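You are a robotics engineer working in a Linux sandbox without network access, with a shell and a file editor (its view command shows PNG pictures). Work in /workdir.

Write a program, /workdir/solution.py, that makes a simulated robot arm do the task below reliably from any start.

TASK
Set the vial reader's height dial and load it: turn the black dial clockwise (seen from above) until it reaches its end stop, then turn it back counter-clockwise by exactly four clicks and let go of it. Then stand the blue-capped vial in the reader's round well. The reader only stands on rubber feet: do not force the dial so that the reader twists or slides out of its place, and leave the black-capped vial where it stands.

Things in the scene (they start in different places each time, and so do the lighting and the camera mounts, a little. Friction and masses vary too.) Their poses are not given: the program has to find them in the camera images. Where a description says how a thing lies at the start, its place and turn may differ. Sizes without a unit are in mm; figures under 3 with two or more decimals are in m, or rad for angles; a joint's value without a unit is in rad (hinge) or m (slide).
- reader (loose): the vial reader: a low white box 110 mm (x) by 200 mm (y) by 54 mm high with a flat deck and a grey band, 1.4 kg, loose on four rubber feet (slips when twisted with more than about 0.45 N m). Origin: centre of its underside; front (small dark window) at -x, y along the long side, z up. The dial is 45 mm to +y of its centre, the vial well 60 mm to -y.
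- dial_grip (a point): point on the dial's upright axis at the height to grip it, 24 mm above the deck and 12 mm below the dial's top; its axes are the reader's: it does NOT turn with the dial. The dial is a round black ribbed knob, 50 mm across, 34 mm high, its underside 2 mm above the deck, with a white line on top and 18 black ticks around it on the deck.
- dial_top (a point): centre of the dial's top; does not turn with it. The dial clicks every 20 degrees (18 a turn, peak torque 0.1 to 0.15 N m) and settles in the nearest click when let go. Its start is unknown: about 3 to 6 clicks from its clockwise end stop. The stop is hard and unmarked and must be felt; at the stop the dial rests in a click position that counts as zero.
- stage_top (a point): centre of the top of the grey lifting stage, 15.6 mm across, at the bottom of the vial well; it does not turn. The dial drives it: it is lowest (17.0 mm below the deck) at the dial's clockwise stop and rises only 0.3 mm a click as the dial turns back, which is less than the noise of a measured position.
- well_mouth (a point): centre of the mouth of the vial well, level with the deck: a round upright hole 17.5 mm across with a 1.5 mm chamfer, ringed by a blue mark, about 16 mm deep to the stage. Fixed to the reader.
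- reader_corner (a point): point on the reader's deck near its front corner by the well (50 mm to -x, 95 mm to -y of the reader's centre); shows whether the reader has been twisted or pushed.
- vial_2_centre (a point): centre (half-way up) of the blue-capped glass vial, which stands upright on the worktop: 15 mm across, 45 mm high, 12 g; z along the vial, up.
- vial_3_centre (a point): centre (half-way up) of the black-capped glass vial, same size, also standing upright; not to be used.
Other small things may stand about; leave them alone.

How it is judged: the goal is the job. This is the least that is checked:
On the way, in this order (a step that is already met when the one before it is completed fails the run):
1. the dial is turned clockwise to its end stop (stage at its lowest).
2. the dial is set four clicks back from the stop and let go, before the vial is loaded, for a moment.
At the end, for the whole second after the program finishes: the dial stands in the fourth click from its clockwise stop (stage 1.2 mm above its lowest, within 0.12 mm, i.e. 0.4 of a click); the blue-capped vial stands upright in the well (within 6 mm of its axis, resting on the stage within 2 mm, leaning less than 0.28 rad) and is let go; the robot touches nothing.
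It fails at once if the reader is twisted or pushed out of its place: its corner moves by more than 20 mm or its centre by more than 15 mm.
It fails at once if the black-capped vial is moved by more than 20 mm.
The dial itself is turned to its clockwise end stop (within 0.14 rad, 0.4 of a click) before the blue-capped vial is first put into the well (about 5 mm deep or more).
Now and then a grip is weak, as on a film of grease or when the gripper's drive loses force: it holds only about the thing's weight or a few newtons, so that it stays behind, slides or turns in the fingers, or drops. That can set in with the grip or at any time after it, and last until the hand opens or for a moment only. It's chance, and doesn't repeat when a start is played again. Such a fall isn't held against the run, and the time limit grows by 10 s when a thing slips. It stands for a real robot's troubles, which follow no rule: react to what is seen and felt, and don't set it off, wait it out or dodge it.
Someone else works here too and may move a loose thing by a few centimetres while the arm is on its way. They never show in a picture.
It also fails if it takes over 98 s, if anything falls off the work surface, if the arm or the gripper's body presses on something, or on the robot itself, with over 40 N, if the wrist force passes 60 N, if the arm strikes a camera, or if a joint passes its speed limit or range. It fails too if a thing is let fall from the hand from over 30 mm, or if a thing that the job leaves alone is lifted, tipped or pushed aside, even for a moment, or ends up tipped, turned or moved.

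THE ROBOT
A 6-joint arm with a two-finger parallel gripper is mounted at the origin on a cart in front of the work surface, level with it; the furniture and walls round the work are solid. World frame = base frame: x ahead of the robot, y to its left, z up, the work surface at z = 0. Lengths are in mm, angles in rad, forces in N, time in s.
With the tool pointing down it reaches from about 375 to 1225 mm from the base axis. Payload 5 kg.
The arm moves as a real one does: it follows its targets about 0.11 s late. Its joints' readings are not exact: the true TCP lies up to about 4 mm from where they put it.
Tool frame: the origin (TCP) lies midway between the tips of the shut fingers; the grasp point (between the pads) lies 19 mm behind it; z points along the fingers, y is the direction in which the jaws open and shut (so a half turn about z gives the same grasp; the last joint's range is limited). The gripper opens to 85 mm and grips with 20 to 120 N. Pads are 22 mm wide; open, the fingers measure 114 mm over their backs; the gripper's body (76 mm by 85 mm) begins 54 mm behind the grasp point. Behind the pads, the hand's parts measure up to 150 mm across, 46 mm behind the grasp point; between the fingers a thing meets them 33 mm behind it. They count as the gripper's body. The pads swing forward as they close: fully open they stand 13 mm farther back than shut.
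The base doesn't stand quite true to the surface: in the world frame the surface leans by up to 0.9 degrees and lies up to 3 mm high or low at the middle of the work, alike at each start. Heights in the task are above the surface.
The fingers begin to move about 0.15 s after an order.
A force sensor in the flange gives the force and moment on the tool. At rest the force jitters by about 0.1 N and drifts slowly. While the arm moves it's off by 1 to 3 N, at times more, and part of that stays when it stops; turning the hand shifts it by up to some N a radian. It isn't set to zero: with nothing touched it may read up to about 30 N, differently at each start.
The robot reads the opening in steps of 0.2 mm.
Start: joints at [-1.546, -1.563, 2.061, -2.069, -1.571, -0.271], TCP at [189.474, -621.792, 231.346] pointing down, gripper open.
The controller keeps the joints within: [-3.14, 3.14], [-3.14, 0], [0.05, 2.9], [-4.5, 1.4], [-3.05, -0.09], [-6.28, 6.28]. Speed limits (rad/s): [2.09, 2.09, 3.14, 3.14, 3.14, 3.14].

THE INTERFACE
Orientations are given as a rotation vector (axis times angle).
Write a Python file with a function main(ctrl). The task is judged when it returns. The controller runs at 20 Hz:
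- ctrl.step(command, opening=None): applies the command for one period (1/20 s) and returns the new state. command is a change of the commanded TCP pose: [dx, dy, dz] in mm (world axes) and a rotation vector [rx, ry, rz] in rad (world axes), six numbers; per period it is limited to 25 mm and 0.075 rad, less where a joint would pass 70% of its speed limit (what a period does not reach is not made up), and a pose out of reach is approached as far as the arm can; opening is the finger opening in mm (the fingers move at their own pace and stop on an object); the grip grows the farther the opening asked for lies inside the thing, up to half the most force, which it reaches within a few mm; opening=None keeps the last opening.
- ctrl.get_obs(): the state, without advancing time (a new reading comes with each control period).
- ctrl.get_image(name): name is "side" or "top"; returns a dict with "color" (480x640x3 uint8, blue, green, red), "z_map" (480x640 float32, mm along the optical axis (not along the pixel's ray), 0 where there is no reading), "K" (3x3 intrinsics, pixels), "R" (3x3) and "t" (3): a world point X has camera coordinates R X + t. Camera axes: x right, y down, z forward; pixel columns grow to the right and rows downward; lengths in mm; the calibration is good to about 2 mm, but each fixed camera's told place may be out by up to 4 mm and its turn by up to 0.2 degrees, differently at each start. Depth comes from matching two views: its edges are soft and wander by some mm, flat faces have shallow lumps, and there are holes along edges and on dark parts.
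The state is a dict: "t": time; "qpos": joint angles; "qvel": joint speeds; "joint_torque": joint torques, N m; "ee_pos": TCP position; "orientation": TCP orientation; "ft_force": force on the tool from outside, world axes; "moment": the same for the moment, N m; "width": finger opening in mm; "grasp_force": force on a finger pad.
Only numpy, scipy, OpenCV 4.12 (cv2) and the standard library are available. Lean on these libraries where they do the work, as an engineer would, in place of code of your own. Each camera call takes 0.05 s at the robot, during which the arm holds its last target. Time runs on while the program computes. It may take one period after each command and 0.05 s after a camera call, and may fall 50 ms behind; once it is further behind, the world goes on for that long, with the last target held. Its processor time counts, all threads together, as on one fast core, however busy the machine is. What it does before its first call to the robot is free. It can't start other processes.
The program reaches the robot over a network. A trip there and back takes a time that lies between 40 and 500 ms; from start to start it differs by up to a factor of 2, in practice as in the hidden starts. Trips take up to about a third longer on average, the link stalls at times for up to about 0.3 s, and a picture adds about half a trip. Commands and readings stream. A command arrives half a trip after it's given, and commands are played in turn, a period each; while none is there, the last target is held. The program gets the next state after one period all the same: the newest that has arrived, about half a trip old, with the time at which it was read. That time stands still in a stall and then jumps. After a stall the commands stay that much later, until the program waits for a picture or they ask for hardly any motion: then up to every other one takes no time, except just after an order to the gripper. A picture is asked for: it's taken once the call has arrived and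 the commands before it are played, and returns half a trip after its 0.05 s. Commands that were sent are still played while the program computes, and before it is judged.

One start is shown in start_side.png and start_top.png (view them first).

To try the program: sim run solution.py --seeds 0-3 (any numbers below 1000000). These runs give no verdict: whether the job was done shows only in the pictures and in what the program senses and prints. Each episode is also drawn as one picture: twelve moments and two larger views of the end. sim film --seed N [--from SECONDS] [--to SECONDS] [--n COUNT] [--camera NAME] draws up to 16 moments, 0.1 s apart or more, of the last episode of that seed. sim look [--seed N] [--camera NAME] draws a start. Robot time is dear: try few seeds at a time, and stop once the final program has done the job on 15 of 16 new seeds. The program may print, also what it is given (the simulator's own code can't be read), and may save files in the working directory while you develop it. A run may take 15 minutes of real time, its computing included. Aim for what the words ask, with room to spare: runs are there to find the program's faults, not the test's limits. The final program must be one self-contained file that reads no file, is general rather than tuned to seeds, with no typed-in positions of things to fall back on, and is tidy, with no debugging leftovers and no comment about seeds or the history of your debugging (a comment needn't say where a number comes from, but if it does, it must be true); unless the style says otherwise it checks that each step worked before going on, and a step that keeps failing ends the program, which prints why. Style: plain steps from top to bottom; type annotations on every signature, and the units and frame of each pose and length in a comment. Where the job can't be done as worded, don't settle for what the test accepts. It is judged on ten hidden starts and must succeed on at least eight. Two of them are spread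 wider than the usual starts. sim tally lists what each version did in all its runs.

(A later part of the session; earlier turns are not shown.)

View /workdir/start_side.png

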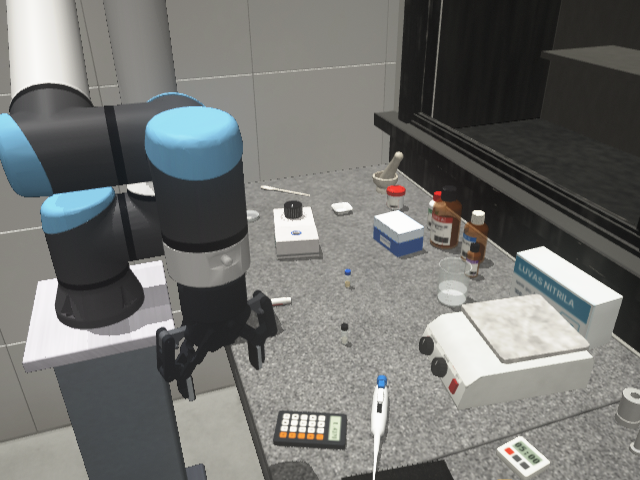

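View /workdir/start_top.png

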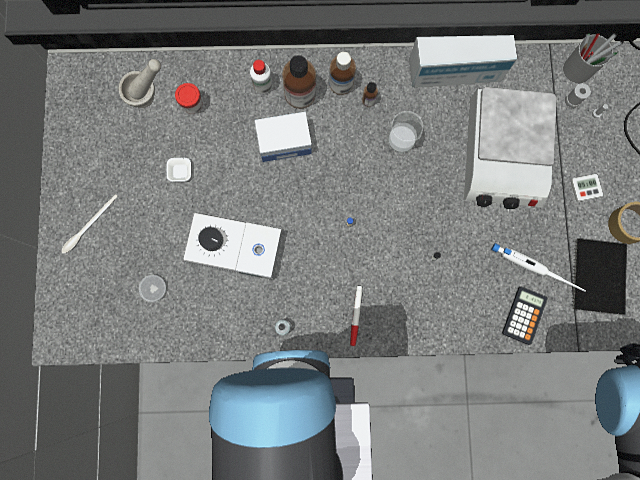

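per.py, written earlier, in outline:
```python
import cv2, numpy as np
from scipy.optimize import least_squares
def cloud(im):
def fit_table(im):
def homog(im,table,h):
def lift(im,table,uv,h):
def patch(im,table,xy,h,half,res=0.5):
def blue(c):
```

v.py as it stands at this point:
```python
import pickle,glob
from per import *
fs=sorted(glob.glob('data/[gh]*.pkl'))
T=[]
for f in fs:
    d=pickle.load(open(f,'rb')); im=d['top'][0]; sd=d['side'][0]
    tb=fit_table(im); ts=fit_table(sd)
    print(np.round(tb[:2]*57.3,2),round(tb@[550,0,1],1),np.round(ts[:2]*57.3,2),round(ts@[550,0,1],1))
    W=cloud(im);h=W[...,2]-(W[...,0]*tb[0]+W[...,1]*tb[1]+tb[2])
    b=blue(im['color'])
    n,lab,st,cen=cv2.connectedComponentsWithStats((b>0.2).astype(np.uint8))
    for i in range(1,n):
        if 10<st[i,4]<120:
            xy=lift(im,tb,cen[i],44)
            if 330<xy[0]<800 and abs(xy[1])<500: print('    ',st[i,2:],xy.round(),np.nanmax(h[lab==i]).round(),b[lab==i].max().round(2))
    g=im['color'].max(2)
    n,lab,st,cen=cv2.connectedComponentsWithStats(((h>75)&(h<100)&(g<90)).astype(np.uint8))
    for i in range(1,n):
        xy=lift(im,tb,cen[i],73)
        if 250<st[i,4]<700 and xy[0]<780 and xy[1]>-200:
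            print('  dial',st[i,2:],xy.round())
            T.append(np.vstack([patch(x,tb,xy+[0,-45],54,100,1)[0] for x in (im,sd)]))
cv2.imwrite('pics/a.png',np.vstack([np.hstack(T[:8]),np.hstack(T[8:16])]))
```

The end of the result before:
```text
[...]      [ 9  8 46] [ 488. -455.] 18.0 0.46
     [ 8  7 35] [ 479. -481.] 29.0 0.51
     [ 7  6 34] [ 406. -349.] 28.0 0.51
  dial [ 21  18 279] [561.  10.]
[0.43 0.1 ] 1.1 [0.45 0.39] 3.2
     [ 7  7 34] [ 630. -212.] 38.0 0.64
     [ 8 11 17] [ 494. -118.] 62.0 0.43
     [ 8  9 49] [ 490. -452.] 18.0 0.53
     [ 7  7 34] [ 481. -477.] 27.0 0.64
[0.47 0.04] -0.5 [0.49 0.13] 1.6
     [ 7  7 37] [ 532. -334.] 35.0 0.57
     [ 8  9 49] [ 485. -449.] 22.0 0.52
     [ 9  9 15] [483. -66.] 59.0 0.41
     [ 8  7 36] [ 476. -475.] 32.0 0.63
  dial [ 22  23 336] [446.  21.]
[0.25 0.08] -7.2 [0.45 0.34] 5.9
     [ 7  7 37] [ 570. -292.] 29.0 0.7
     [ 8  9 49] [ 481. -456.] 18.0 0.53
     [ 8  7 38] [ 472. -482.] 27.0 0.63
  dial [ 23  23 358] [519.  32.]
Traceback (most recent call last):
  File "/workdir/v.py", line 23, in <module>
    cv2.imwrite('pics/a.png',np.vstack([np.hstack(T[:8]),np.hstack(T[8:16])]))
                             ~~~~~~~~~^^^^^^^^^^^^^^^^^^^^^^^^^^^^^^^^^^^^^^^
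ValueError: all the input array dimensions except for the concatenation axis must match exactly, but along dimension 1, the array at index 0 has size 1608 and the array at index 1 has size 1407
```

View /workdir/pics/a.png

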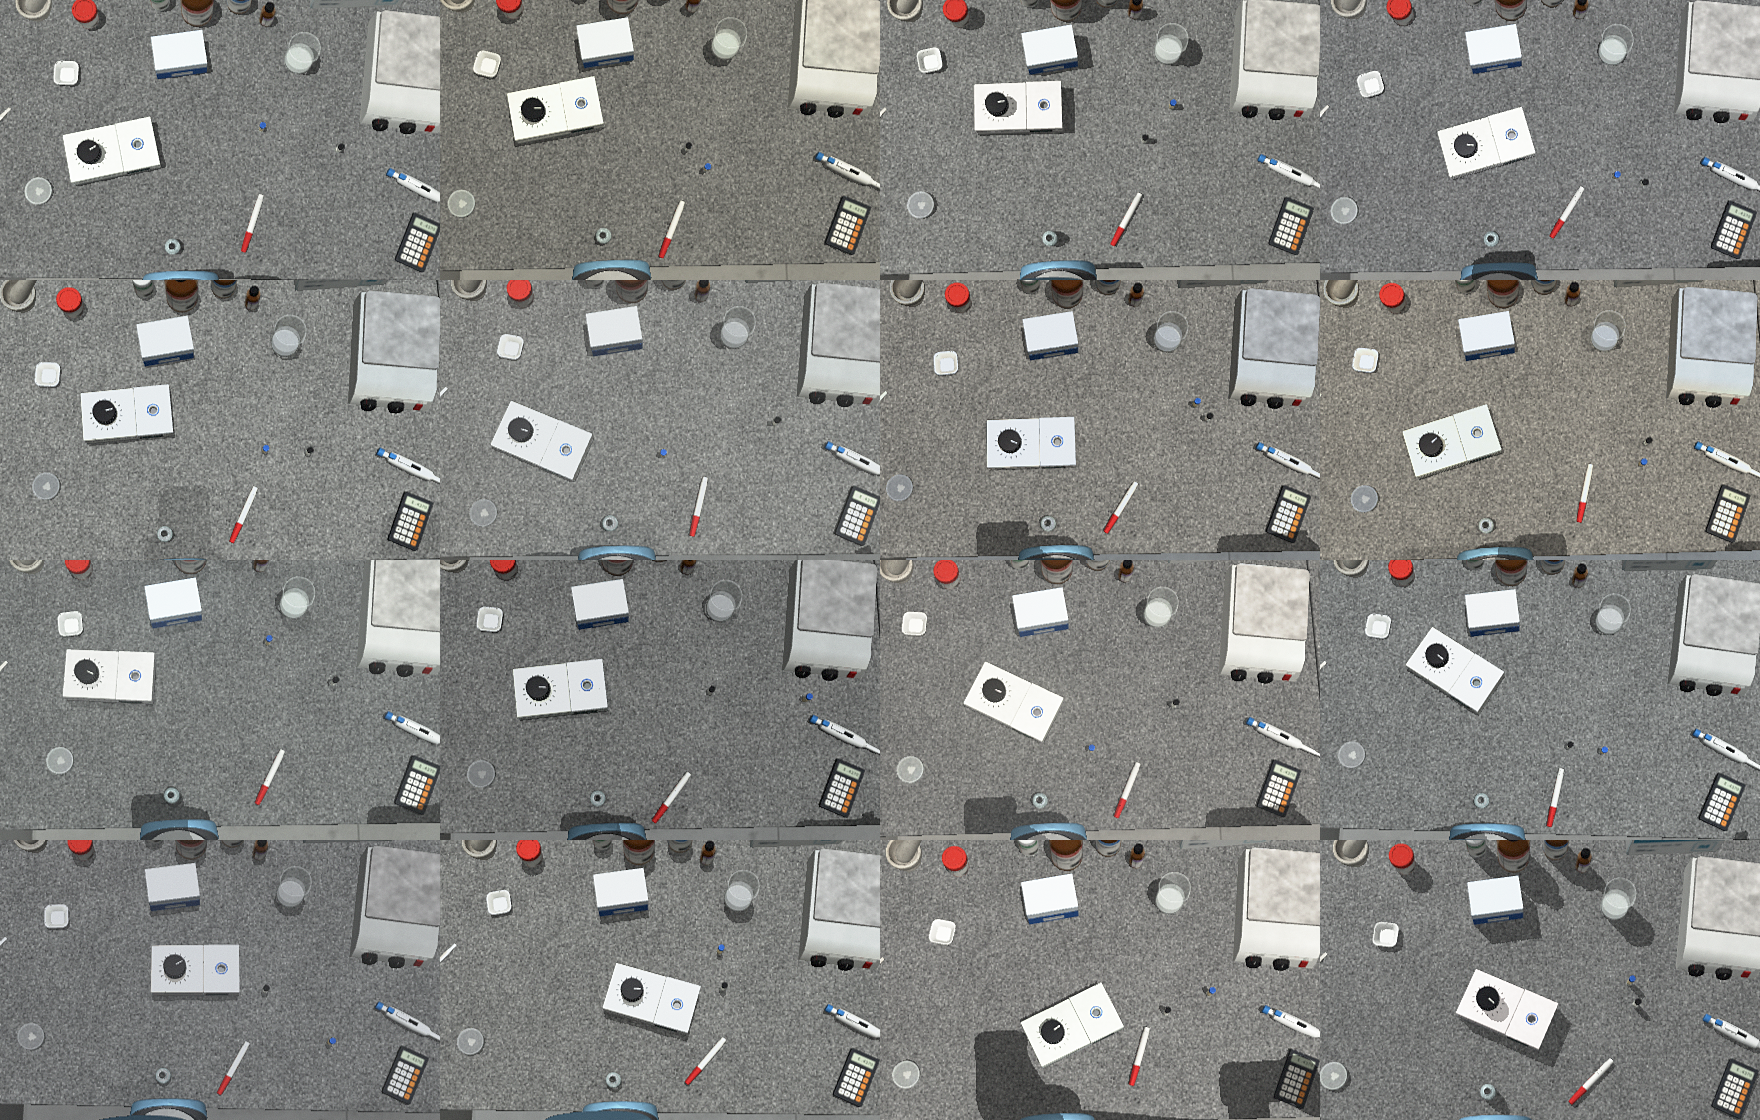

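```bash
cd /workdir; cat >> per.py <<'E'
def heights(im):
    W=cloud(im); c=fit_table(im)
    return W[...,2]-(W[...,0]*c[0]+W[...,1]*c[1]+c[2]),c
def ring_fit(im,tb,xy):
    a=np.linspace(0,2*np.pi,36,endpoint=False); r=np.arange(6,19,.5)
    for _ in range(4):
        w=np.clip(blue(polar(im,tb,xy,54,r,a))-0.04,0,None)
        w=np.clip(w-0.3*w.max(0),0,None)
        rad=(w*r[:,None]).sum(0)/(w.sum(0)+1e-9); ok=w.sum(0)>0
        c=np.linalg.lstsq(np.c_[np.cos(a),np.sin(a),np.ones(36)][ok],rad[ok],rcond=None)[0]
        xy=xy+c[:2]
    return xy,c[2]
def dial_fit(im,tb,xy):
    a=np.linspace(0,2*np.pi,72,endpoint=False); r=np.arange(18,36,.25)
    for _ in range(3):
        g=polar(im,tb,xy,73,r,a).mean(2)
        d=np.gradient(g,axis=0)/(g+60)
        w=np.clip(d-0.6*d.max(0),0,None)
        rad=(w*r[:,None]).sum(0)/(w.sum(0)+1e-9)
        A=np.c_[np.cos(a),np.sin(a),np.ones(72),np.cos(2*a),np.sin(2*a)]
        c=least_squares(lambda c:A@c-rad,[0,0,26,0,0],loss='cauchy',f_scale=.5).x
        xy=xy+c[:2]
    return xy,c[2]
def find_reader(im):
    h,c=heights(im); tb=c.copy(); tb[2]=-(c[0]*550)
    g=im['color'].max(2)
    m=cv2.morphologyEx(((~(h<68))&~(h>110)&(g<110)).astype(np.uint8),cv2.MORPH_CLOSE,np.ones((3,3)))
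    n,lab,st,cen=cv2.connectedComponentsWithStats(m)
    for i in range(1,n):
        if not 200<st[i,4]<750: continue
        u,v=cen[i]; a=np.linspace(0,6.28,40)
        uu=np.clip(u+19*np.cos(a),0,639).astype(int);vv=np.clip(v+19*np.sin(a),0,479).astype(int)
        if np.mean(np.abs(h[vv,uu]-54)<12)<.7: continue
        dial,R=dial_fit(im,tb,lift(im,tb,cen[i],73))
        a=np.radians(np.arange(0,360,1.)); b=blue(polar(im,tb,dial,54,np.array([93.,105,117]),a))
        s=b[0]+b[2]+np.roll(b[1],6)+np.roll(b[1],-6)-4*b[1]
        k=a[np.argmax(s)]
        well,r=ring_fit(im,tb,dial+105*np.array([np.cos(k),np.sin(k)]))
        return tb,dial,well,R,r,s.max()
def edge_yaw(im,tb,dial,well):
    e=(well-dial)/np.linalg.norm(well-dial); n=np.array([-e[1],e[0]])
    s=np.arange(-45,136,3.); o=np.arange(50,60,.25); out=[]
    for sg in (1,-1):
        P=dial+s[None,:,None]*e+sg*o[:,None,None]*n
        X=np.concatenate([P,np.ones(P.shape[:2]+(1,))],-1)@homog(im,tb,54).T
        g=cv2.remap(im['color'].astype(np.float32),(X[...,0]/X[...,2]).astype(np.float32),(X[...,1]/X[...,2]).astype(np.float32),cv2.INTER_LINEAR).mean(2)
        d=-np.gradient(g,axis=0); w=np.clip(d-.5*d.max(0),0,None); y=(w*o[:,None]).sum(0)/w.sum(0)
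        c=np.polyfit(s,y*sg,1); out+=[np.degrees(c[0]),c[1]]
    return np.round(out,2)
def line(im,tb,dial):
    a=np.radians(np.arange(0,360,1.)); g=polar(im,tb,dial,90,np.arange(9,20,1.),a).mean(2).mean(0)
    w=np.clip(g-(np.median(g)+g.max())/2,0,None)
    return np.angle((w*np.exp(1j*a)).sum()),g.max()-np.median(g)
E
cat > v.py <<'E'
import pickle,glob,time
from per import *
fs=sorted(glob.glob('data/[gh]*.pkl'))
T=[]
for f in fs:
    d=pickle.load(open(f,'rb')); im=d['top'][0]; sd=d['side'][0]
    t=time.time();tb,dial,well,R,r,s=find_reader(im);t=time.time()-t
    yaw=np.arctan2(*(well-dial)[::-1]);l,c=line(im,tb,dial)
    print(dial.round(1),well.round(1),np.round([np.linalg.norm(dial-well),R,r,s,t],2),edge_yaw(im,tb,dial,well),np.degrees(l-yaw).round(1),c.round())
    T.append(np.vstack([patch(x,tb,(dial+well)/2,54,110,1)[0] for x in (im,sd)]))
cv2.imwrite('pics/a.png',np.vstack([np.hstack(T[:8]),np.hstack(T[8:16])]))
E
python3 v.py
```

```text
[526.2 212. ] [548.9 110. ] [104.52  26.54  12.37   0.67   0.68] [  0.3   54.74  -0.88 -54.5 ] 21.3 153.0
[593.2 182.9] [612.1  79.5] [105.07  26.32  12.45   0.67   0.14] [  0.34  54.35  -0.7  -54.77] -8.0 152.0
[626.  141.7] [627.1  36.6] [105.13  26.59  12.39   0.74   0.14] [  0.4   54.24  -0.73 -54.82] 7.1 143.0
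[524.9  79.1] [552.8 -22.1] [105.02  25.94  12.26   0.55   0.13] [  0.65  54.22  -0.68 -54.75] -20.3 148.0
[582.4 154.3] [589.8  50. ] [104.65  26.45  12.43   0.81   0.13] [  0.43  54.14  -0.46 -54.44] 8.0 153.0
[521.1 225.5] [480.  128.7] [105.16  26.87  12.45   0.79   0.13] [  0.31  54.51  -0.29 -54.84] 5.6 132.0
[500.9 111.3] [502.8   6.5] [104.81  25.78  12.48   0.77   0.12] [  0.45  54.09  -0.57 -54.69] -24.2 147.0
[497. 145.] [526.7  44.4] [104.9   26.16  12.44   0.82   0.12] [  0.57  54.02  -0.46 -54.75] 22.6 141.0
[595.9 212.2] [589.2 107.5] [104.99  27.02  12.28   0.87   0.14] [  0.52  54.28  -0.8  -54.41] -22.9 142.0
[559.8 155.8] [570.6  51.4] [105.    26.47  12.48   1.11   0.13] [  0.45  54.27  -0.51 -54.55] -8.8 111.0
[566.8 127.3] [519.2  33.5] [105.17  26.48  12.44   0.57   0.13] [  0.2   54.69  -0.86 -54.49] 2.7 156.0
[642.2 142.1] [678.   49.1] [99.65 26.49 20.87  1.01  0.14] [   nan    nan   0.35 -55.1 ] -58.7 168.0
[562.2   7.3] [565.  -97.9] [105.27  26.62  12.55   0.58   0.14] [  0.07  54.8   -0.37 -54.45] 29.3 93.0
[523.4  -9.1] [ 495.3 -110. ] [104.73  25.84  12.34   0.71   0.13] [  0.53  54.13  -0.54 -54.93] 12.7 169.0
[443.4  22.6] [487.1 -73.1] [105.18  25.6   12.43   0.77   0.15] [  0.88  53.37  -0.26 -56.12] 5.7 180.0
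[514.4  30.5] [473.8 -66. ] [104.66  25.55  12.29   0.52   0.14] [  0.35  54.55  -0.62 -54.5 ] -18.8 166.0
/workdir/per.py:81: RuntimeWarning: invalid value encountered in divide
  d=-np.gradient(g,axis=0); w=np.clip(d-.5*d.max(0),0,None); y=(w*o[:,None]).sum(0)/w.sum(0)
[ WARN:0@3.814] global loadsave.cpp:1063 imwrite_ Unsupported depth image for selected encoder is fallbacked to CV_8U.
```

```bash
cd /workdir; cat > arm.py <<'E'
from scipy.spatial.transform import Rotation as Rot
import pickle
class Arm:
    def __init__(s,ctrl):
        s.c=ctrl; s.s=ctrl.get_obs(); s.p=np.array(s.s['ee_pos']); s.R=Rot.from_rotvec(s.s['orientation']); s.log=[]; s.tag=''; s.ims=[]; s.op=85
    def step(s,p=None,R=None,op=None):
        p=s.p if p is None else p; R=s.R if R is None else R
        if op is not None: s.op=op
        s.s=s.c.step(np.r_[p-s.p,(R*s.R.inv()).as_rotvec()],op); s.p=np.array(p,float); s.R=R
        s.log.append(dict(s.s,cp=s.p,cr=R.as_rotvec(),tag=s.tag,op=s.op))
    def move(s,p,R=None,v=350,w=1.2,op=None,settle=True):
        R=s.R if R is None else R; p0,R0=s.p,s.R; d=(R*R0.inv()).as_rotvec(); p=np.array(p,float)
        n=int(np.ceil(max(1.57*np.linalg.norm(p-p0)/v,1.57*np.linalg.norm(d)/w,.25)*20))
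        for i in range(1,n+1):
            f=.5-.5*np.cos(np.pi*i/n); s.step(p0+f*(p-p0),Rot.from_rotvec(f*d)*R0,op if i==1 else None)
        if settle: s.wait(12)
    def wait(s,n):
        for _ in range(n): s.step()
    def snap(s):
        s.ims.append((s.tag,s.c.get_image('top'),s.c.get_image('side')))
E
cat > e1b.py <<'E'
def main(ctrl):
    A=Arm(ctrl); A.snap(); tb,dial,well,*_=find_reader(A.ims[0][1])
    up=np.array([-tb[0],-tb[1],1]);up/=np.linalg.norm(up)
    lean=Rot.align_vectors([up],[[0,0,1]])[0]
    down=lambda y: lean*Rot.from_euler('xz',[np.pi,y])
    at=lambda xy,h: np.r_[xy,tb@np.r_[xy,1]+h]
    try:
        A.tag='go';A.move(at(dial,140),down(0),op=0);A.snap()
        A.tag='touch';A.move(at(dial,100)); f0=A.s['ft_force']
        while A.s['ft_force'][2]-f0[2]<4 and A.p[2]>75: A.step(A.p-[0,0,.25])
        zt=A.s['ee_pos'][2]; print('touch',zt-at(dial,90)[2])
        A.move(at(dial,110),op=72);A.wait(8)
        A.tag='desc';A.move(np.r_[dial,zt-24]);A.snap()
        for y in (0,np.pi/2):
            A.tag='rot';A.move(A.p,down(y),op=72)
            A.tag='close';f0=A.s['ft_force'];ax=A.R.apply([0,1,0]);w=72
            while w>47:
                w-=.3;A.step(op=w)
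                f=(A.s['ft_force']-f0)@ax
                if abs(f)>1.5: break
            off=np.sign(f)*(A.s['width']-50)/2; print('off',off,f,A.s['width'])
            A.tag='open';A.move(A.p+off*ax,op=72)
        A.tag='grip';A.step(op=53);A.wait(15)
        for w in np.arange(53,44,-.3):A.step(op=w)
        A.wait(15);m0=A.s['moment'][2];A.snap()
        A.tag='cw';y=np.pi/2
        while y>-1.0 and abs(A.s['moment'][2]-m0)<.3:
            y-=.01;A.step(R=down(y))
        print('stop',np.degrees(np.pi/2-y))
        A.tag='hold';A.wait(10)
        A.tag='ccw';A.move(A.p,down(y+1.45),w=.6)
        A.tag='rel';A.step(op=72);A.wait(15);A.move(at(dial,140));A.snap()
        A.move(at([480,-250],140),down(0));A.snap()
    finally:
        pickle.dump((A.log,A.ims),open('data/e1.pkl','wb'))
E
cat per.py arm.py e1b.py > e1.py; sim run e1.py --seeds 0
cat > pl.py <<'E'
import pickle,sys,numpy as np,cv2
from scipy.spatial.transform import Rotation as Rot
def plot(series,t,tags,fn,W=1800,H=170):
    out=[]
    for name,Y in series:
        Y=np.array(Y,float).reshape(len(t),-1); im=np.full((H,W,3),255,np.uint8); lo,hi=Y.min(),Y.max()+1e-9
        X=70+(t-t[0])/(t[-1]-t[0])*(W-80)
        for k in range(5):
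            y=int(H-8-k/4*(H-16));cv2.line(im,(70,y),(W,y),(225,)*3);cv2.putText(im,f'{lo+k/4*(hi-lo):.2f}',(2,y+4),0,.4,(0,0,0))
        for i in range(len(t)):
            if i==0 or tags[i]!=tags[i-1]:
                cv2.line(im,(int(X[i]),0),(int(X[i]),H),(200,)*3)
                if not out: cv2.putText(im,f'{tags[i]} {t[i]:.1f}',(int(X[i]),30+14*(i%7)),0,.4,(0,0,0))
        for j in range(Y.shape[1]):
            cv2.polylines(im,[np.c_[X,H-8-(Y[:,j]-lo)/(hi-lo)*(H-16)].astype(np.int32)],False,[(0,0,220),(0,150,0),(220,0,0)][j%3],1,cv2.LINE_AA)
        cv2.putText(im,name,(80,14),0,.5,(0,0,0));out.append(im)
    cv2.imwrite(fn,np.vstack(out))
if __name__=='__main__':
    L,ims=pickle.load(open(sys.argv[1],'rb'))
    if len(sys.argv)>2: L=[l for l in L if float(sys.argv[2])<=l['t']<=float(sys.argv[3])]
    g=lambda k:np.array([l[k] for l in L]); t=g('t')
    yaw=lambda r:np.degrees(np.unwrap(np.arctan2(*Rot.from_rotvec(r).apply([1,0,0]).T[1::-1])))
    plot([('F',g('ft_force')-g('ft_force')[0]),('Mxy',(g('moment')-g('moment')[0])[:,:2]),('Mz',g('moment')[:,2]-g('moment')[0,2]),('yaw',np.c_[yaw(g('orientation')),yaw(g('cr'))]),('w',np.c_[g('width'),g('op')]),('gf',g('grasp_force')),('z',g('ee_pos')[:,2]),('err',np.clip(g('ee_pos')-g('cp'),-2,2))],t,g('tag'),'pics/p.png')
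E
python3 pl.py data/e1.pkl; python3 -c "
import pickle,cv2,numpy as np
L,ims=pickle.load(open('data/e1.pkl','rb'))
r=[np.vstack([a['color'],b['color']]) for _,a,b in ims]
cv2.imwrite('pics/a.png',np.hstack([r[1],r[3],r[5]]))"
```

View /workdir/pics/p.png

View /workdir/pics/a.png

```text
seed 0: ran (49.16 s)
  peaks (forces smoothed over 0.04 s; joint_speed as a share of its limit): {'wrist_N': 20.14, 'joint_speed': 0.41}
  printed:
    touch -0.15576405985305541
    off 0.6410000000000018 2.88902033028771 51.282000000000004
    off -0.7519999999999989 -2.0892666548680414 51.504
    stop 115.73747461642637
seed 0 drawn, picture: /workdir/pics/film_17_0.png
1 run
```

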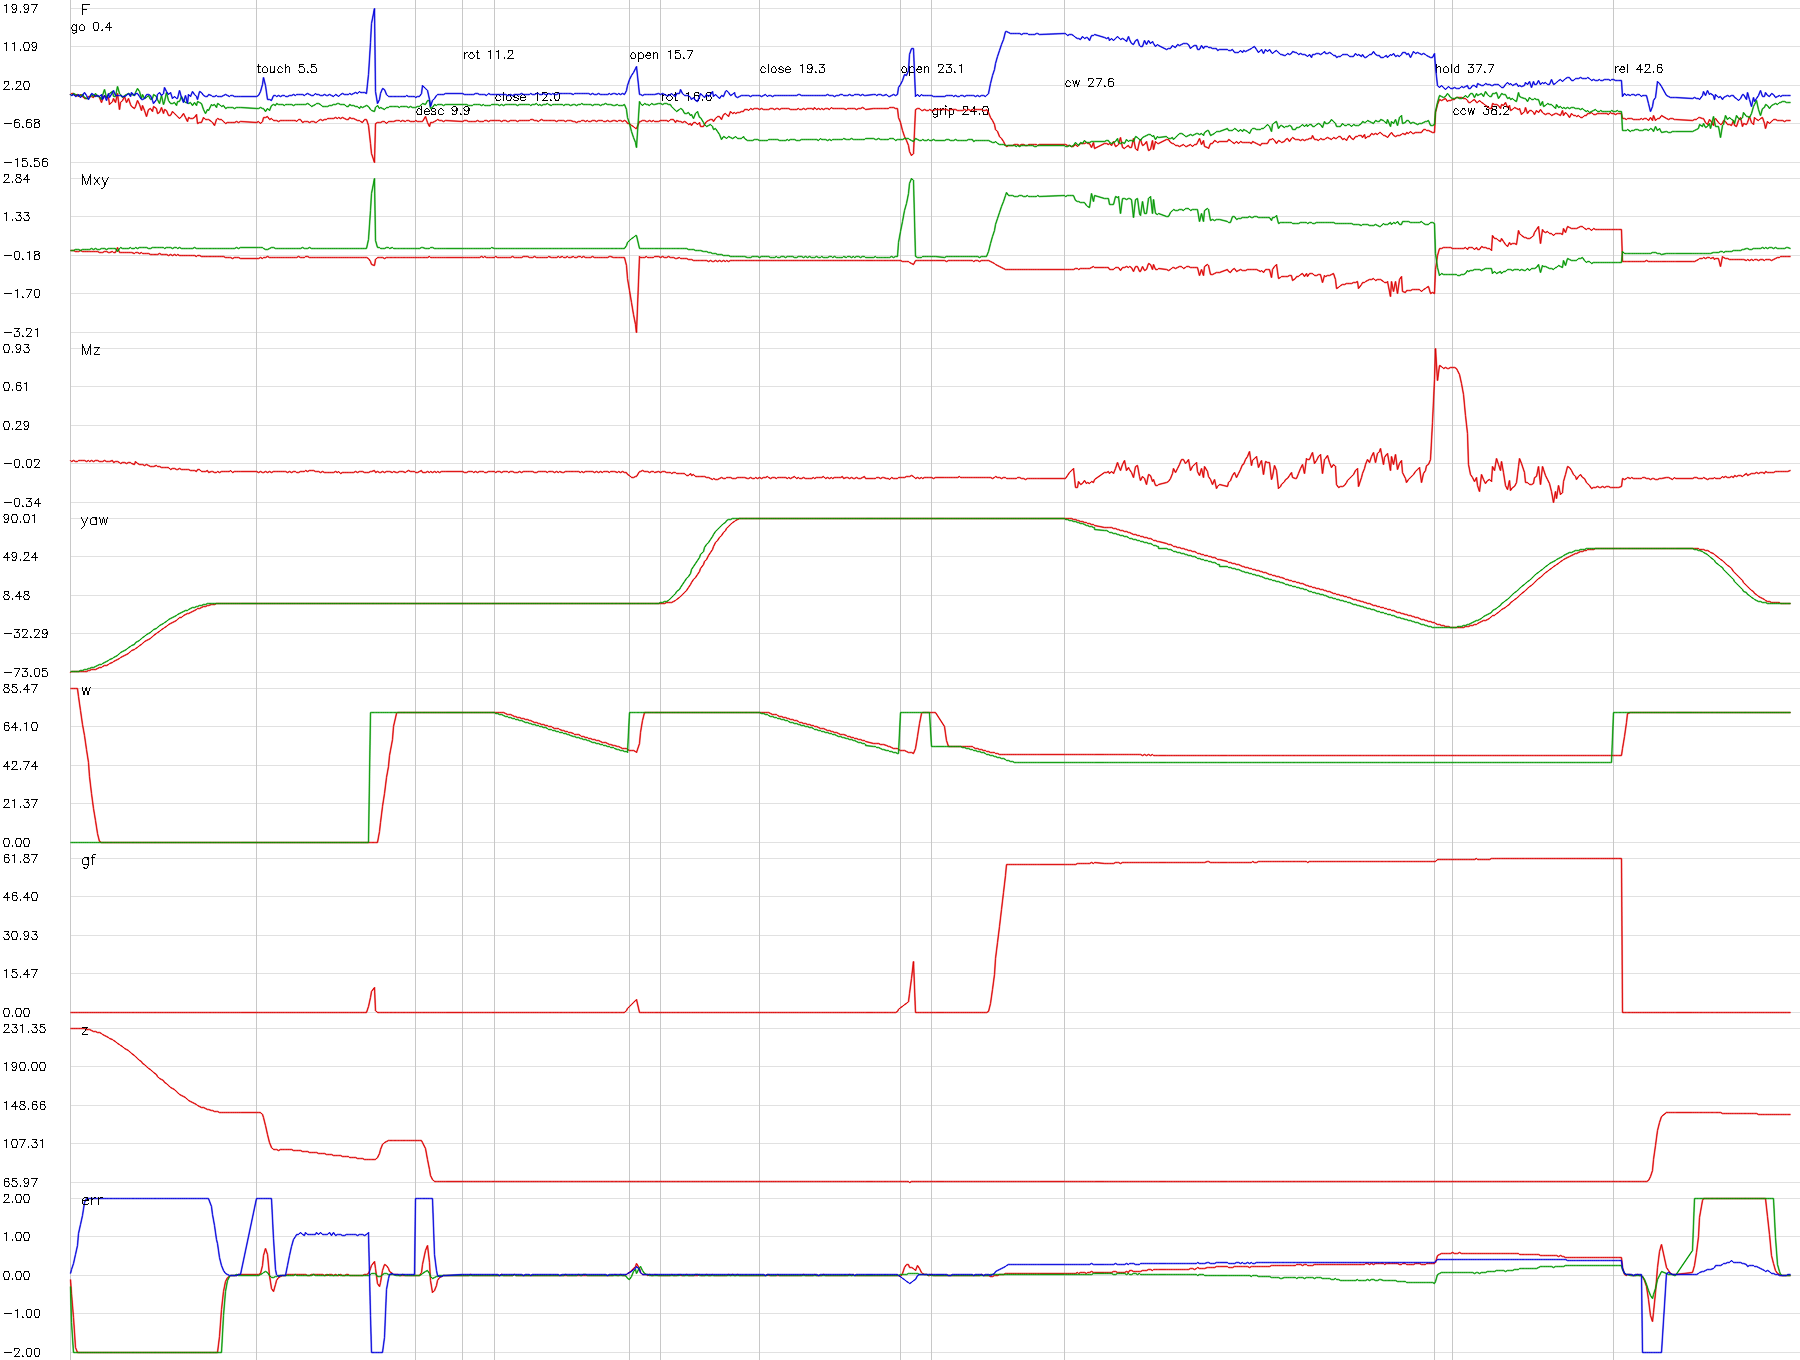

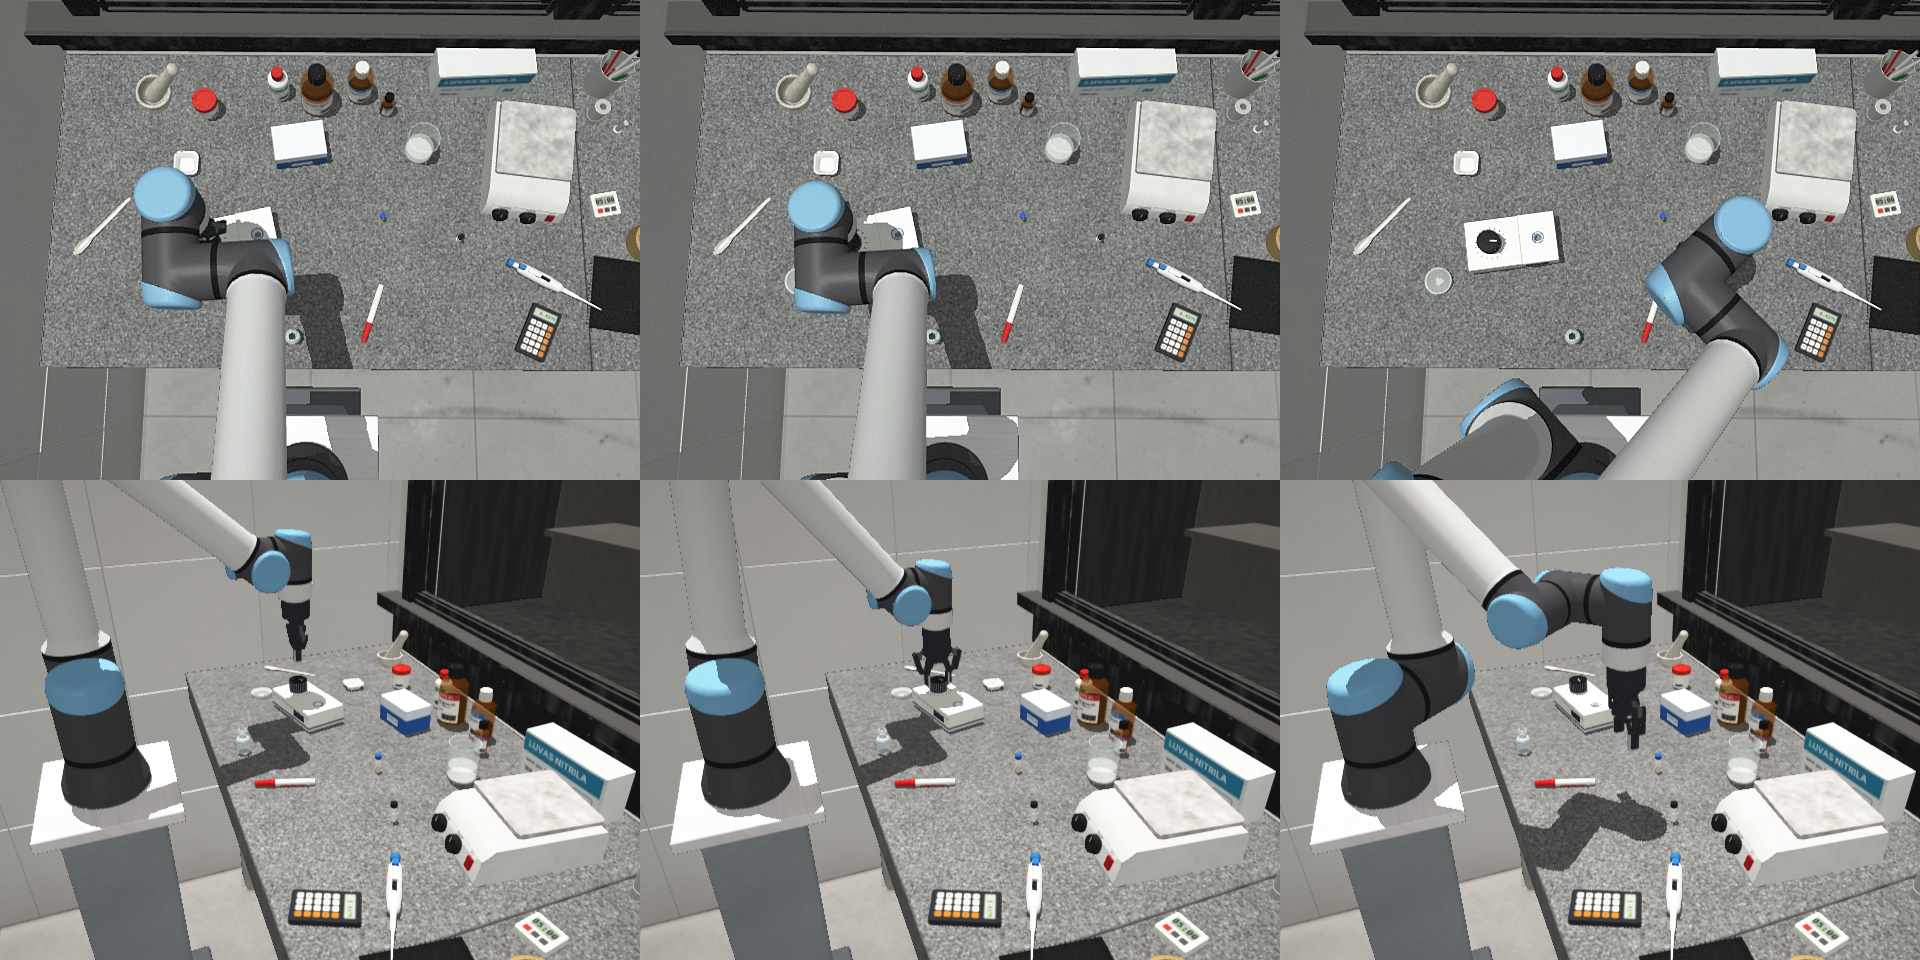

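```bash
cd /workdir; python3 pl.py data/e1.pkl 26 43.5; python3 -c "
import pickle,cv2,numpy as np
from per import *
from scipy.spatial.transform import Rotation as Rot
np.set_printoptions(precision=3,suppress=True,linewidth=200)
L,ims=pickle.load(open('data/e1.pkl','rb'))
for k in (0,5):
    tb,d,w,*_=find_reader(ims[k][1]);y=np.arctan2(*(w-d)[::-1]);print(d,w,np.degrees(y),np.degrees(line(ims[k][1],tb,d)[0]-y))
yaw=lambda r:np.degrees(np.arctan2(*Rot.from_rotvec(r).apply([1,0,0])[1::-1]))
for l in L:
    if 8.3<l['t']<8.8 or 15.3<l['t']<16.1 or 22.8<l['t']<23.6 or 25.3<l['t']<26.2 or 37.2<l['t']<38.0: print(round(l['t'],2),l['tag'],l['ee_pos'][2].round(2),round(yaw(l['orientation']),2),round(yaw(l['cr']),2),l['ft_force'],l['moment'],round(l['width'],2),round(l['op'],2),round(l['grasp_force'],2))
"
```

View /workdir/pics/p.png

```text
[526.16 211.99] [548.873 109.971] -77.44854454676589 21.252954116001536
[526.454 212.548] [541.147 108.775] -81.94118855314834 -10.866273714382675
8.33 touch 91.42 -0.0 -0.0 [  0.377   9.017 -19.954] [0.125 0.052 0.028] 0.0 0 0.0
8.38 touch 91.17 -0.0 -0.0 [  0.035   9.521 -20.007] [0.129 0.055 0.024] 0.0 0 0.0
8.43 touch 90.92 -0.0 -0.0 [ -0.042   9.249 -20.119] [0.133 0.058 0.025] 0.0 0 0.0
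8.49 touch 90.63 -0.0 -0.0 [  0.474   9.485 -20.189] [0.13  0.045 0.021] 0.0 0 0.0
8.53 touch 90.43 -0.0 -0.0 [  0.44    9.811 -20.336] [0.137 0.05  0.018] 0.0 0 0.0
8.58 touch 90.21 -0.0 -0.0 [ -0.842   9.637 -15.86 ] [0.085 0.383 0.023] 0.0 0 2.3
8.64 touch 90.1 0.0 -0.0 [-5.015  8.731 -8.686] [-0.032  1.52   0.026] 0.0 72 5.88
8.68 touch 90.03 0.0 -0.0 [-7.276  8.565 -4.255] [-0.13   2.194  0.029] 0.0 72 8.18
8.74 touch 89.99 0.0 -0.0 [-9.251  8.31  -0.621] [-0.186  2.812  0.038] 0.0 72 10.0
8.78 touch 90.32 0.0 -0.0 [ -0.288   9.358 -19.786] [0.068 0.362 0.023] 0.0 72 0.78
15.32 close 66.21 -0.0 -0.0 [  0.275   9.806 -20.408] [0.14  0.063 0.026] 53.5 51.9 0.0
15.38 close 66.21 -0.0 -0.0 [  0.195   9.927 -20.522] [0.139 0.064 0.023] 53.06 51.6 0.0
15.41 close 66.21 -0.0 -0.0 [  0.235   9.796 -20.35 ] [0.138 0.06  0.024] 52.84 51.3 0.0
15.47 close 66.21 -0.0 -0.0 [  0.224   9.843 -20.479] [0.141 0.06  0.023] 52.61 51.0 0.0
15.52 close 66.21 -0.0 -0.0 [  0.032   9.701 -20.441] [0.135 0.054 0.03 ] 52.17 50.7 0.0
15.57 close 66.21 -0.0 -0.0 [  0.235   9.933 -20.464] [0.142 0.053 0.016] 51.95 50.4 0.0
15.62 close 66.22 -0.0 -0.0 [  0.131   8.928 -19.598] [-0.201  0.16   0.019] 51.73 50.1 0.57
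15.67 close 66.24 -0.0 -0.0 [ -0.315   7.023 -18.522] [-0.715  0.279  0.001] 51.28 49.8 1.44
15.72 open 66.27 -0.01 -0.0 [ -0.475   5.604 -17.132] [-1.184  0.367 -0.003] 51.06 72 2.23
15.77 open 66.31 -0.01 -0.0 [ -0.845   3.863 -16.224] [-1.633  0.443 -0.021] 50.84 72 3.02
15.82 open 66.34 -0.01 -0.0 [ -1.169   2.361 -15.425] [-2.09   0.486 -0.019] 50.62 72 3.81
15.87 open 66.38 -0.02 -0.0 [ -1.485   1.247 -14.629] [-2.487  0.55  -0.014] 50.17 72 4.51
15.92 open 66.42 -0.02 -0.0 [ -1.588   0.144 -14.035] [-2.796  0.574 -0.017] 49.95 72 5.02
15.97 open 66.34 -0.01 -0.0 [  0.169  10.606 -20.577] [0.174 0.064 0.025] 54.61 72 0.0
16.02 open 66.26 -0.01 -0.0 [  0.119  10.117 -20.576] [0.146 0.064 0.028] 60.61 72 0.0
16.07 open 66.22 -0.0 -0.0 [  0.429   9.87  -20.793] [0.14  0.047 0.034] 67.71 72 0.0
22.82 close 66.21 90.0 90.0 [  3.22    2.192 -20.968] [ 0.008 -0.288 -0.036] 52.84 50.4 0.0
22.87 close 66.21 90.0 90.0 [  3.376   2.124 -20.71 ] [ 0.008 -0.286 -0.023] 52.61 50.1 0.0
22.93 close 66.21 90.0 90.0 [  3.226   2.076 -20.644] [ 0.003 -0.295 -0.033] 52.17 49.8 0.0
22.97 close 66.21 90.0 90.0 [  2.992   1.785 -20.825] [ 0.003 -0.286 -0.026] 51.95 49.5 0.0
23.02 close 66.21 90.0 90.0 [  3.103   1.965 -20.572] [-0.    -0.287 -0.032] 51.73 49.2 0.0
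23.07 close 66.2 90.0 90.0 [  0.939   1.818 -19.071] [-0.008  0.273 -0.019] 51.5 48.9 1.01
23.12 open 66.16 90.0 90.0 [ -0.235   1.829 -18.172] [-0.008  0.697 -0.019] 51.06 72 1.71
23.18 open 66.11 90.0 90.0 [ -2.068   1.951 -17.305] [-0.02   1.114 -0.02 ] 50.84 72 2.38
23.22 open 66.08 90.0 90.0 [ -3.403   2.094 -15.943] [-0.016  1.539 -0.019] 50.62 72 3.12
23.27 open 66.04 90.0 90.0 [ -4.393   2.172 -16.104] [-0.021  1.805 -0.017] 50.17 72 3.59
23.32 open 66.01 90.01 90.0 [ -5.488   2.132 -14.982] [-0.018  2.185 -0.012] 49.95 72 4.3
23.37 open 65.97 90.01 90.0 [ -6.881   1.903 -11.313] [-0.07   2.596 -0.012] 49.73 72 7.3
23.42 open 66.0 90.01 90.0 [ -7.738   1.735 -10.056] [-0.121  2.794 -0.009] 49.51 72 13.27
23.48 open 66.06 90.01 90.0 [ -7.269   1.426 -10.052] [-0.137  2.725 -0.016] 49.28 72 20.1
23.52 open 66.07 90.01 90.0 [  2.882   2.228 -21.122] [-0.003 -0.286 -0.028] 51.73 72 0.0
23.57 open 66.18 90.0 90.0 [  3.119   1.95  -20.644] [-0.001 -0.29  -0.025] 58.83 72 0.0
25.32 grip 66.2 90.0 90.0 [  2.863   1.694 -20.902] [-0.005 -0.274 -0.025] 51.28 49.7 0.0
25.37 grip 66.2 90.0 90.0 [  2.713   1.706 -20.922] [-0.002 -0.282 -0.024] 51.06 49.4 0.0
25.43 grip 66.2 90.0 90.0 [  2.724   1.69  -21.081] [-0.001 -0.274 -0.025] 50.62 49.1 0.0
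25.47 grip 66.2 90.0 90.0 [  2.844   1.659 -20.886] [ 0.    -0.277 -0.024] 50.39 48.8 0.0
25.52 grip 66.2 90.0 90.0 [  2.162   1.782 -20.439] [-0.005 -0.076 -0.025] 50.17 48.5 0.36
25.57 grip 66.18 90.0 90.0 [  1.072   1.35  -17.962] [-0.037  0.224 -0.02 ] 49.95 48.2 3.45
25.62 grip 66.21 90.0 90.0 [  0.269   1.269 -16.299] [-0.081  0.511 -0.028] 49.73 47.9 9.16
25.67 grip 66.25 90.0 90.0 [ -0.672   1.17  -14.743] [-0.119  0.755 -0.023] 49.51 47.6 15.2
25.72 grip 66.28 90.0 90.0 [ -1.77    1.356 -13.386] [-0.148  0.988 -0.015] 49.28 47.3 21.49
25.77 grip 66.31 90.0 90.0 [ -2.217   0.981 -11.737] [-0.191  1.224 -0.023] 49.06 47.0 27.94
25.82 grip 66.34 90.0 90.0 [ -3.311   0.859 -10.474] [-0.222  1.461 -0.025] 48.84 46.7 34.51
25.87 grip 66.37 90.0 90.0 [-3.91   0.772 -9.096] [-0.259  1.677 -0.03 ] 48.84 46.4 41.19
25.92 grip 66.4 90.0 90.0 [-4.594  0.761 -7.833] [-0.294  1.905 -0.025] 48.62 46.1 47.94
25.97 grip 66.43 90.0 90.0 [-5.504  0.472 -6.145] [-0.33   2.131 -0.024] 48.4 45.8 54.76
26.02 grip 66.46 90.0 90.0 [-5.722  0.457 -5.98 ] [-0.353  2.242 -0.027] 48.4 45.5 59.3
26.07 grip 66.47 90.0 90.0 [-5.34   0.422 -6.303] [-0.337  2.121 -0.031] 48.4 45.2 59.35
26.12 grip 66.47 90.0 90.0 [-5.405  0.509 -6.493] [-0.353  2.111 -0.029] 48.4 44.9 59.37
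26.17 grip 66.47 90.0 90.0 [-5.425  0.575 -6.403] [-0.348  2.107 -0.027] 48.4 44.6 59.37
37.23 cw 66.52 -15.87 -21.15 [ -2.415   5.344 -10.935] [-1.118  1.052  0.041] 48.17 44.3 60.55
37.27 cw 66.52 -16.44 -21.73 [ -2.372   5.49  -11.142] [-1.116  1.05   0.064] 48.17 44.3 60.56
37.33 cw 66.52 -17.02 -22.3 [ -2.368   5.662 -11.253] [-1.201  1.087 -0.06 ] 48.17 44.3 60.53
37.38 cw 66.52 -17.59 -22.87 [ -1.697   5.883 -11.074] [-1.127  1.022  0.012] 48.17 44.3 60.56
37.43 cw 66.52 -18.26 -23.45 [ -1.841   6.06  -11.437] [-1.072  0.993  0.036] 48.17 44.3 60.58
37.48 cw 66.52 -18.73 -24.02 [ -1.906   5.997 -11.695] [-1.044  0.975  0.079] 48.17 44.3 60.56
37.53 cw 66.52 -19.4 -24.59 [ -1.934   6.253 -11.849] [-0.999  0.972  0.082] 48.17 44.3 60.52
37.58 cw 66.52 -19.98 -25.17 [ -2.239   5.252 -11.981] [-1.286  1.084  0.13 ] 48.17 44.3 60.44
37.62 cw 66.52 -20.45 -25.74 [ -2.503   5.21  -12.113] [-1.247  1.064  0.429] 48.17 44.3 60.42
37.67 hold 66.52 -21.01 -25.74 [ -2.347   5.285 -11.164] [-1.27   1.021  0.785] 48.17 44.3 60.49
37.73 hold 66.54 -21.58 -25.74 [  2.068   8.436 -14.345] [-0.341 -0.167  1.046] 48.17 44.3 60.66
37.78 hold 66.61 -22.24 -25.74 [  4.065  10.472 -18.492] [ 0.188 -0.701  0.775] 48.17 44.3 61.34
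37.83 hold 66.6 -22.81 -25.74 [  5.114  12.019 -18.959] [ 0.493 -1.002  0.9  ] 48.17 44.3 61.41
37.88 hold 66.6 -23.29 -25.74 [  4.864  11.79  -18.507] [ 0.493 -0.95   0.891] 48.17 44.3 61.41
37.92 hold 66.61 -23.86 -25.74 [  5.122  11.696 -18.927] [ 0.517 -0.963  0.881] 48.17 44.3 61.4
37.98 hold 66.6 -24.44 -25.74 [  5.472  11.876 -19.323] [ 0.525 -0.992  0.888] 48.17 44.3 61.39
```

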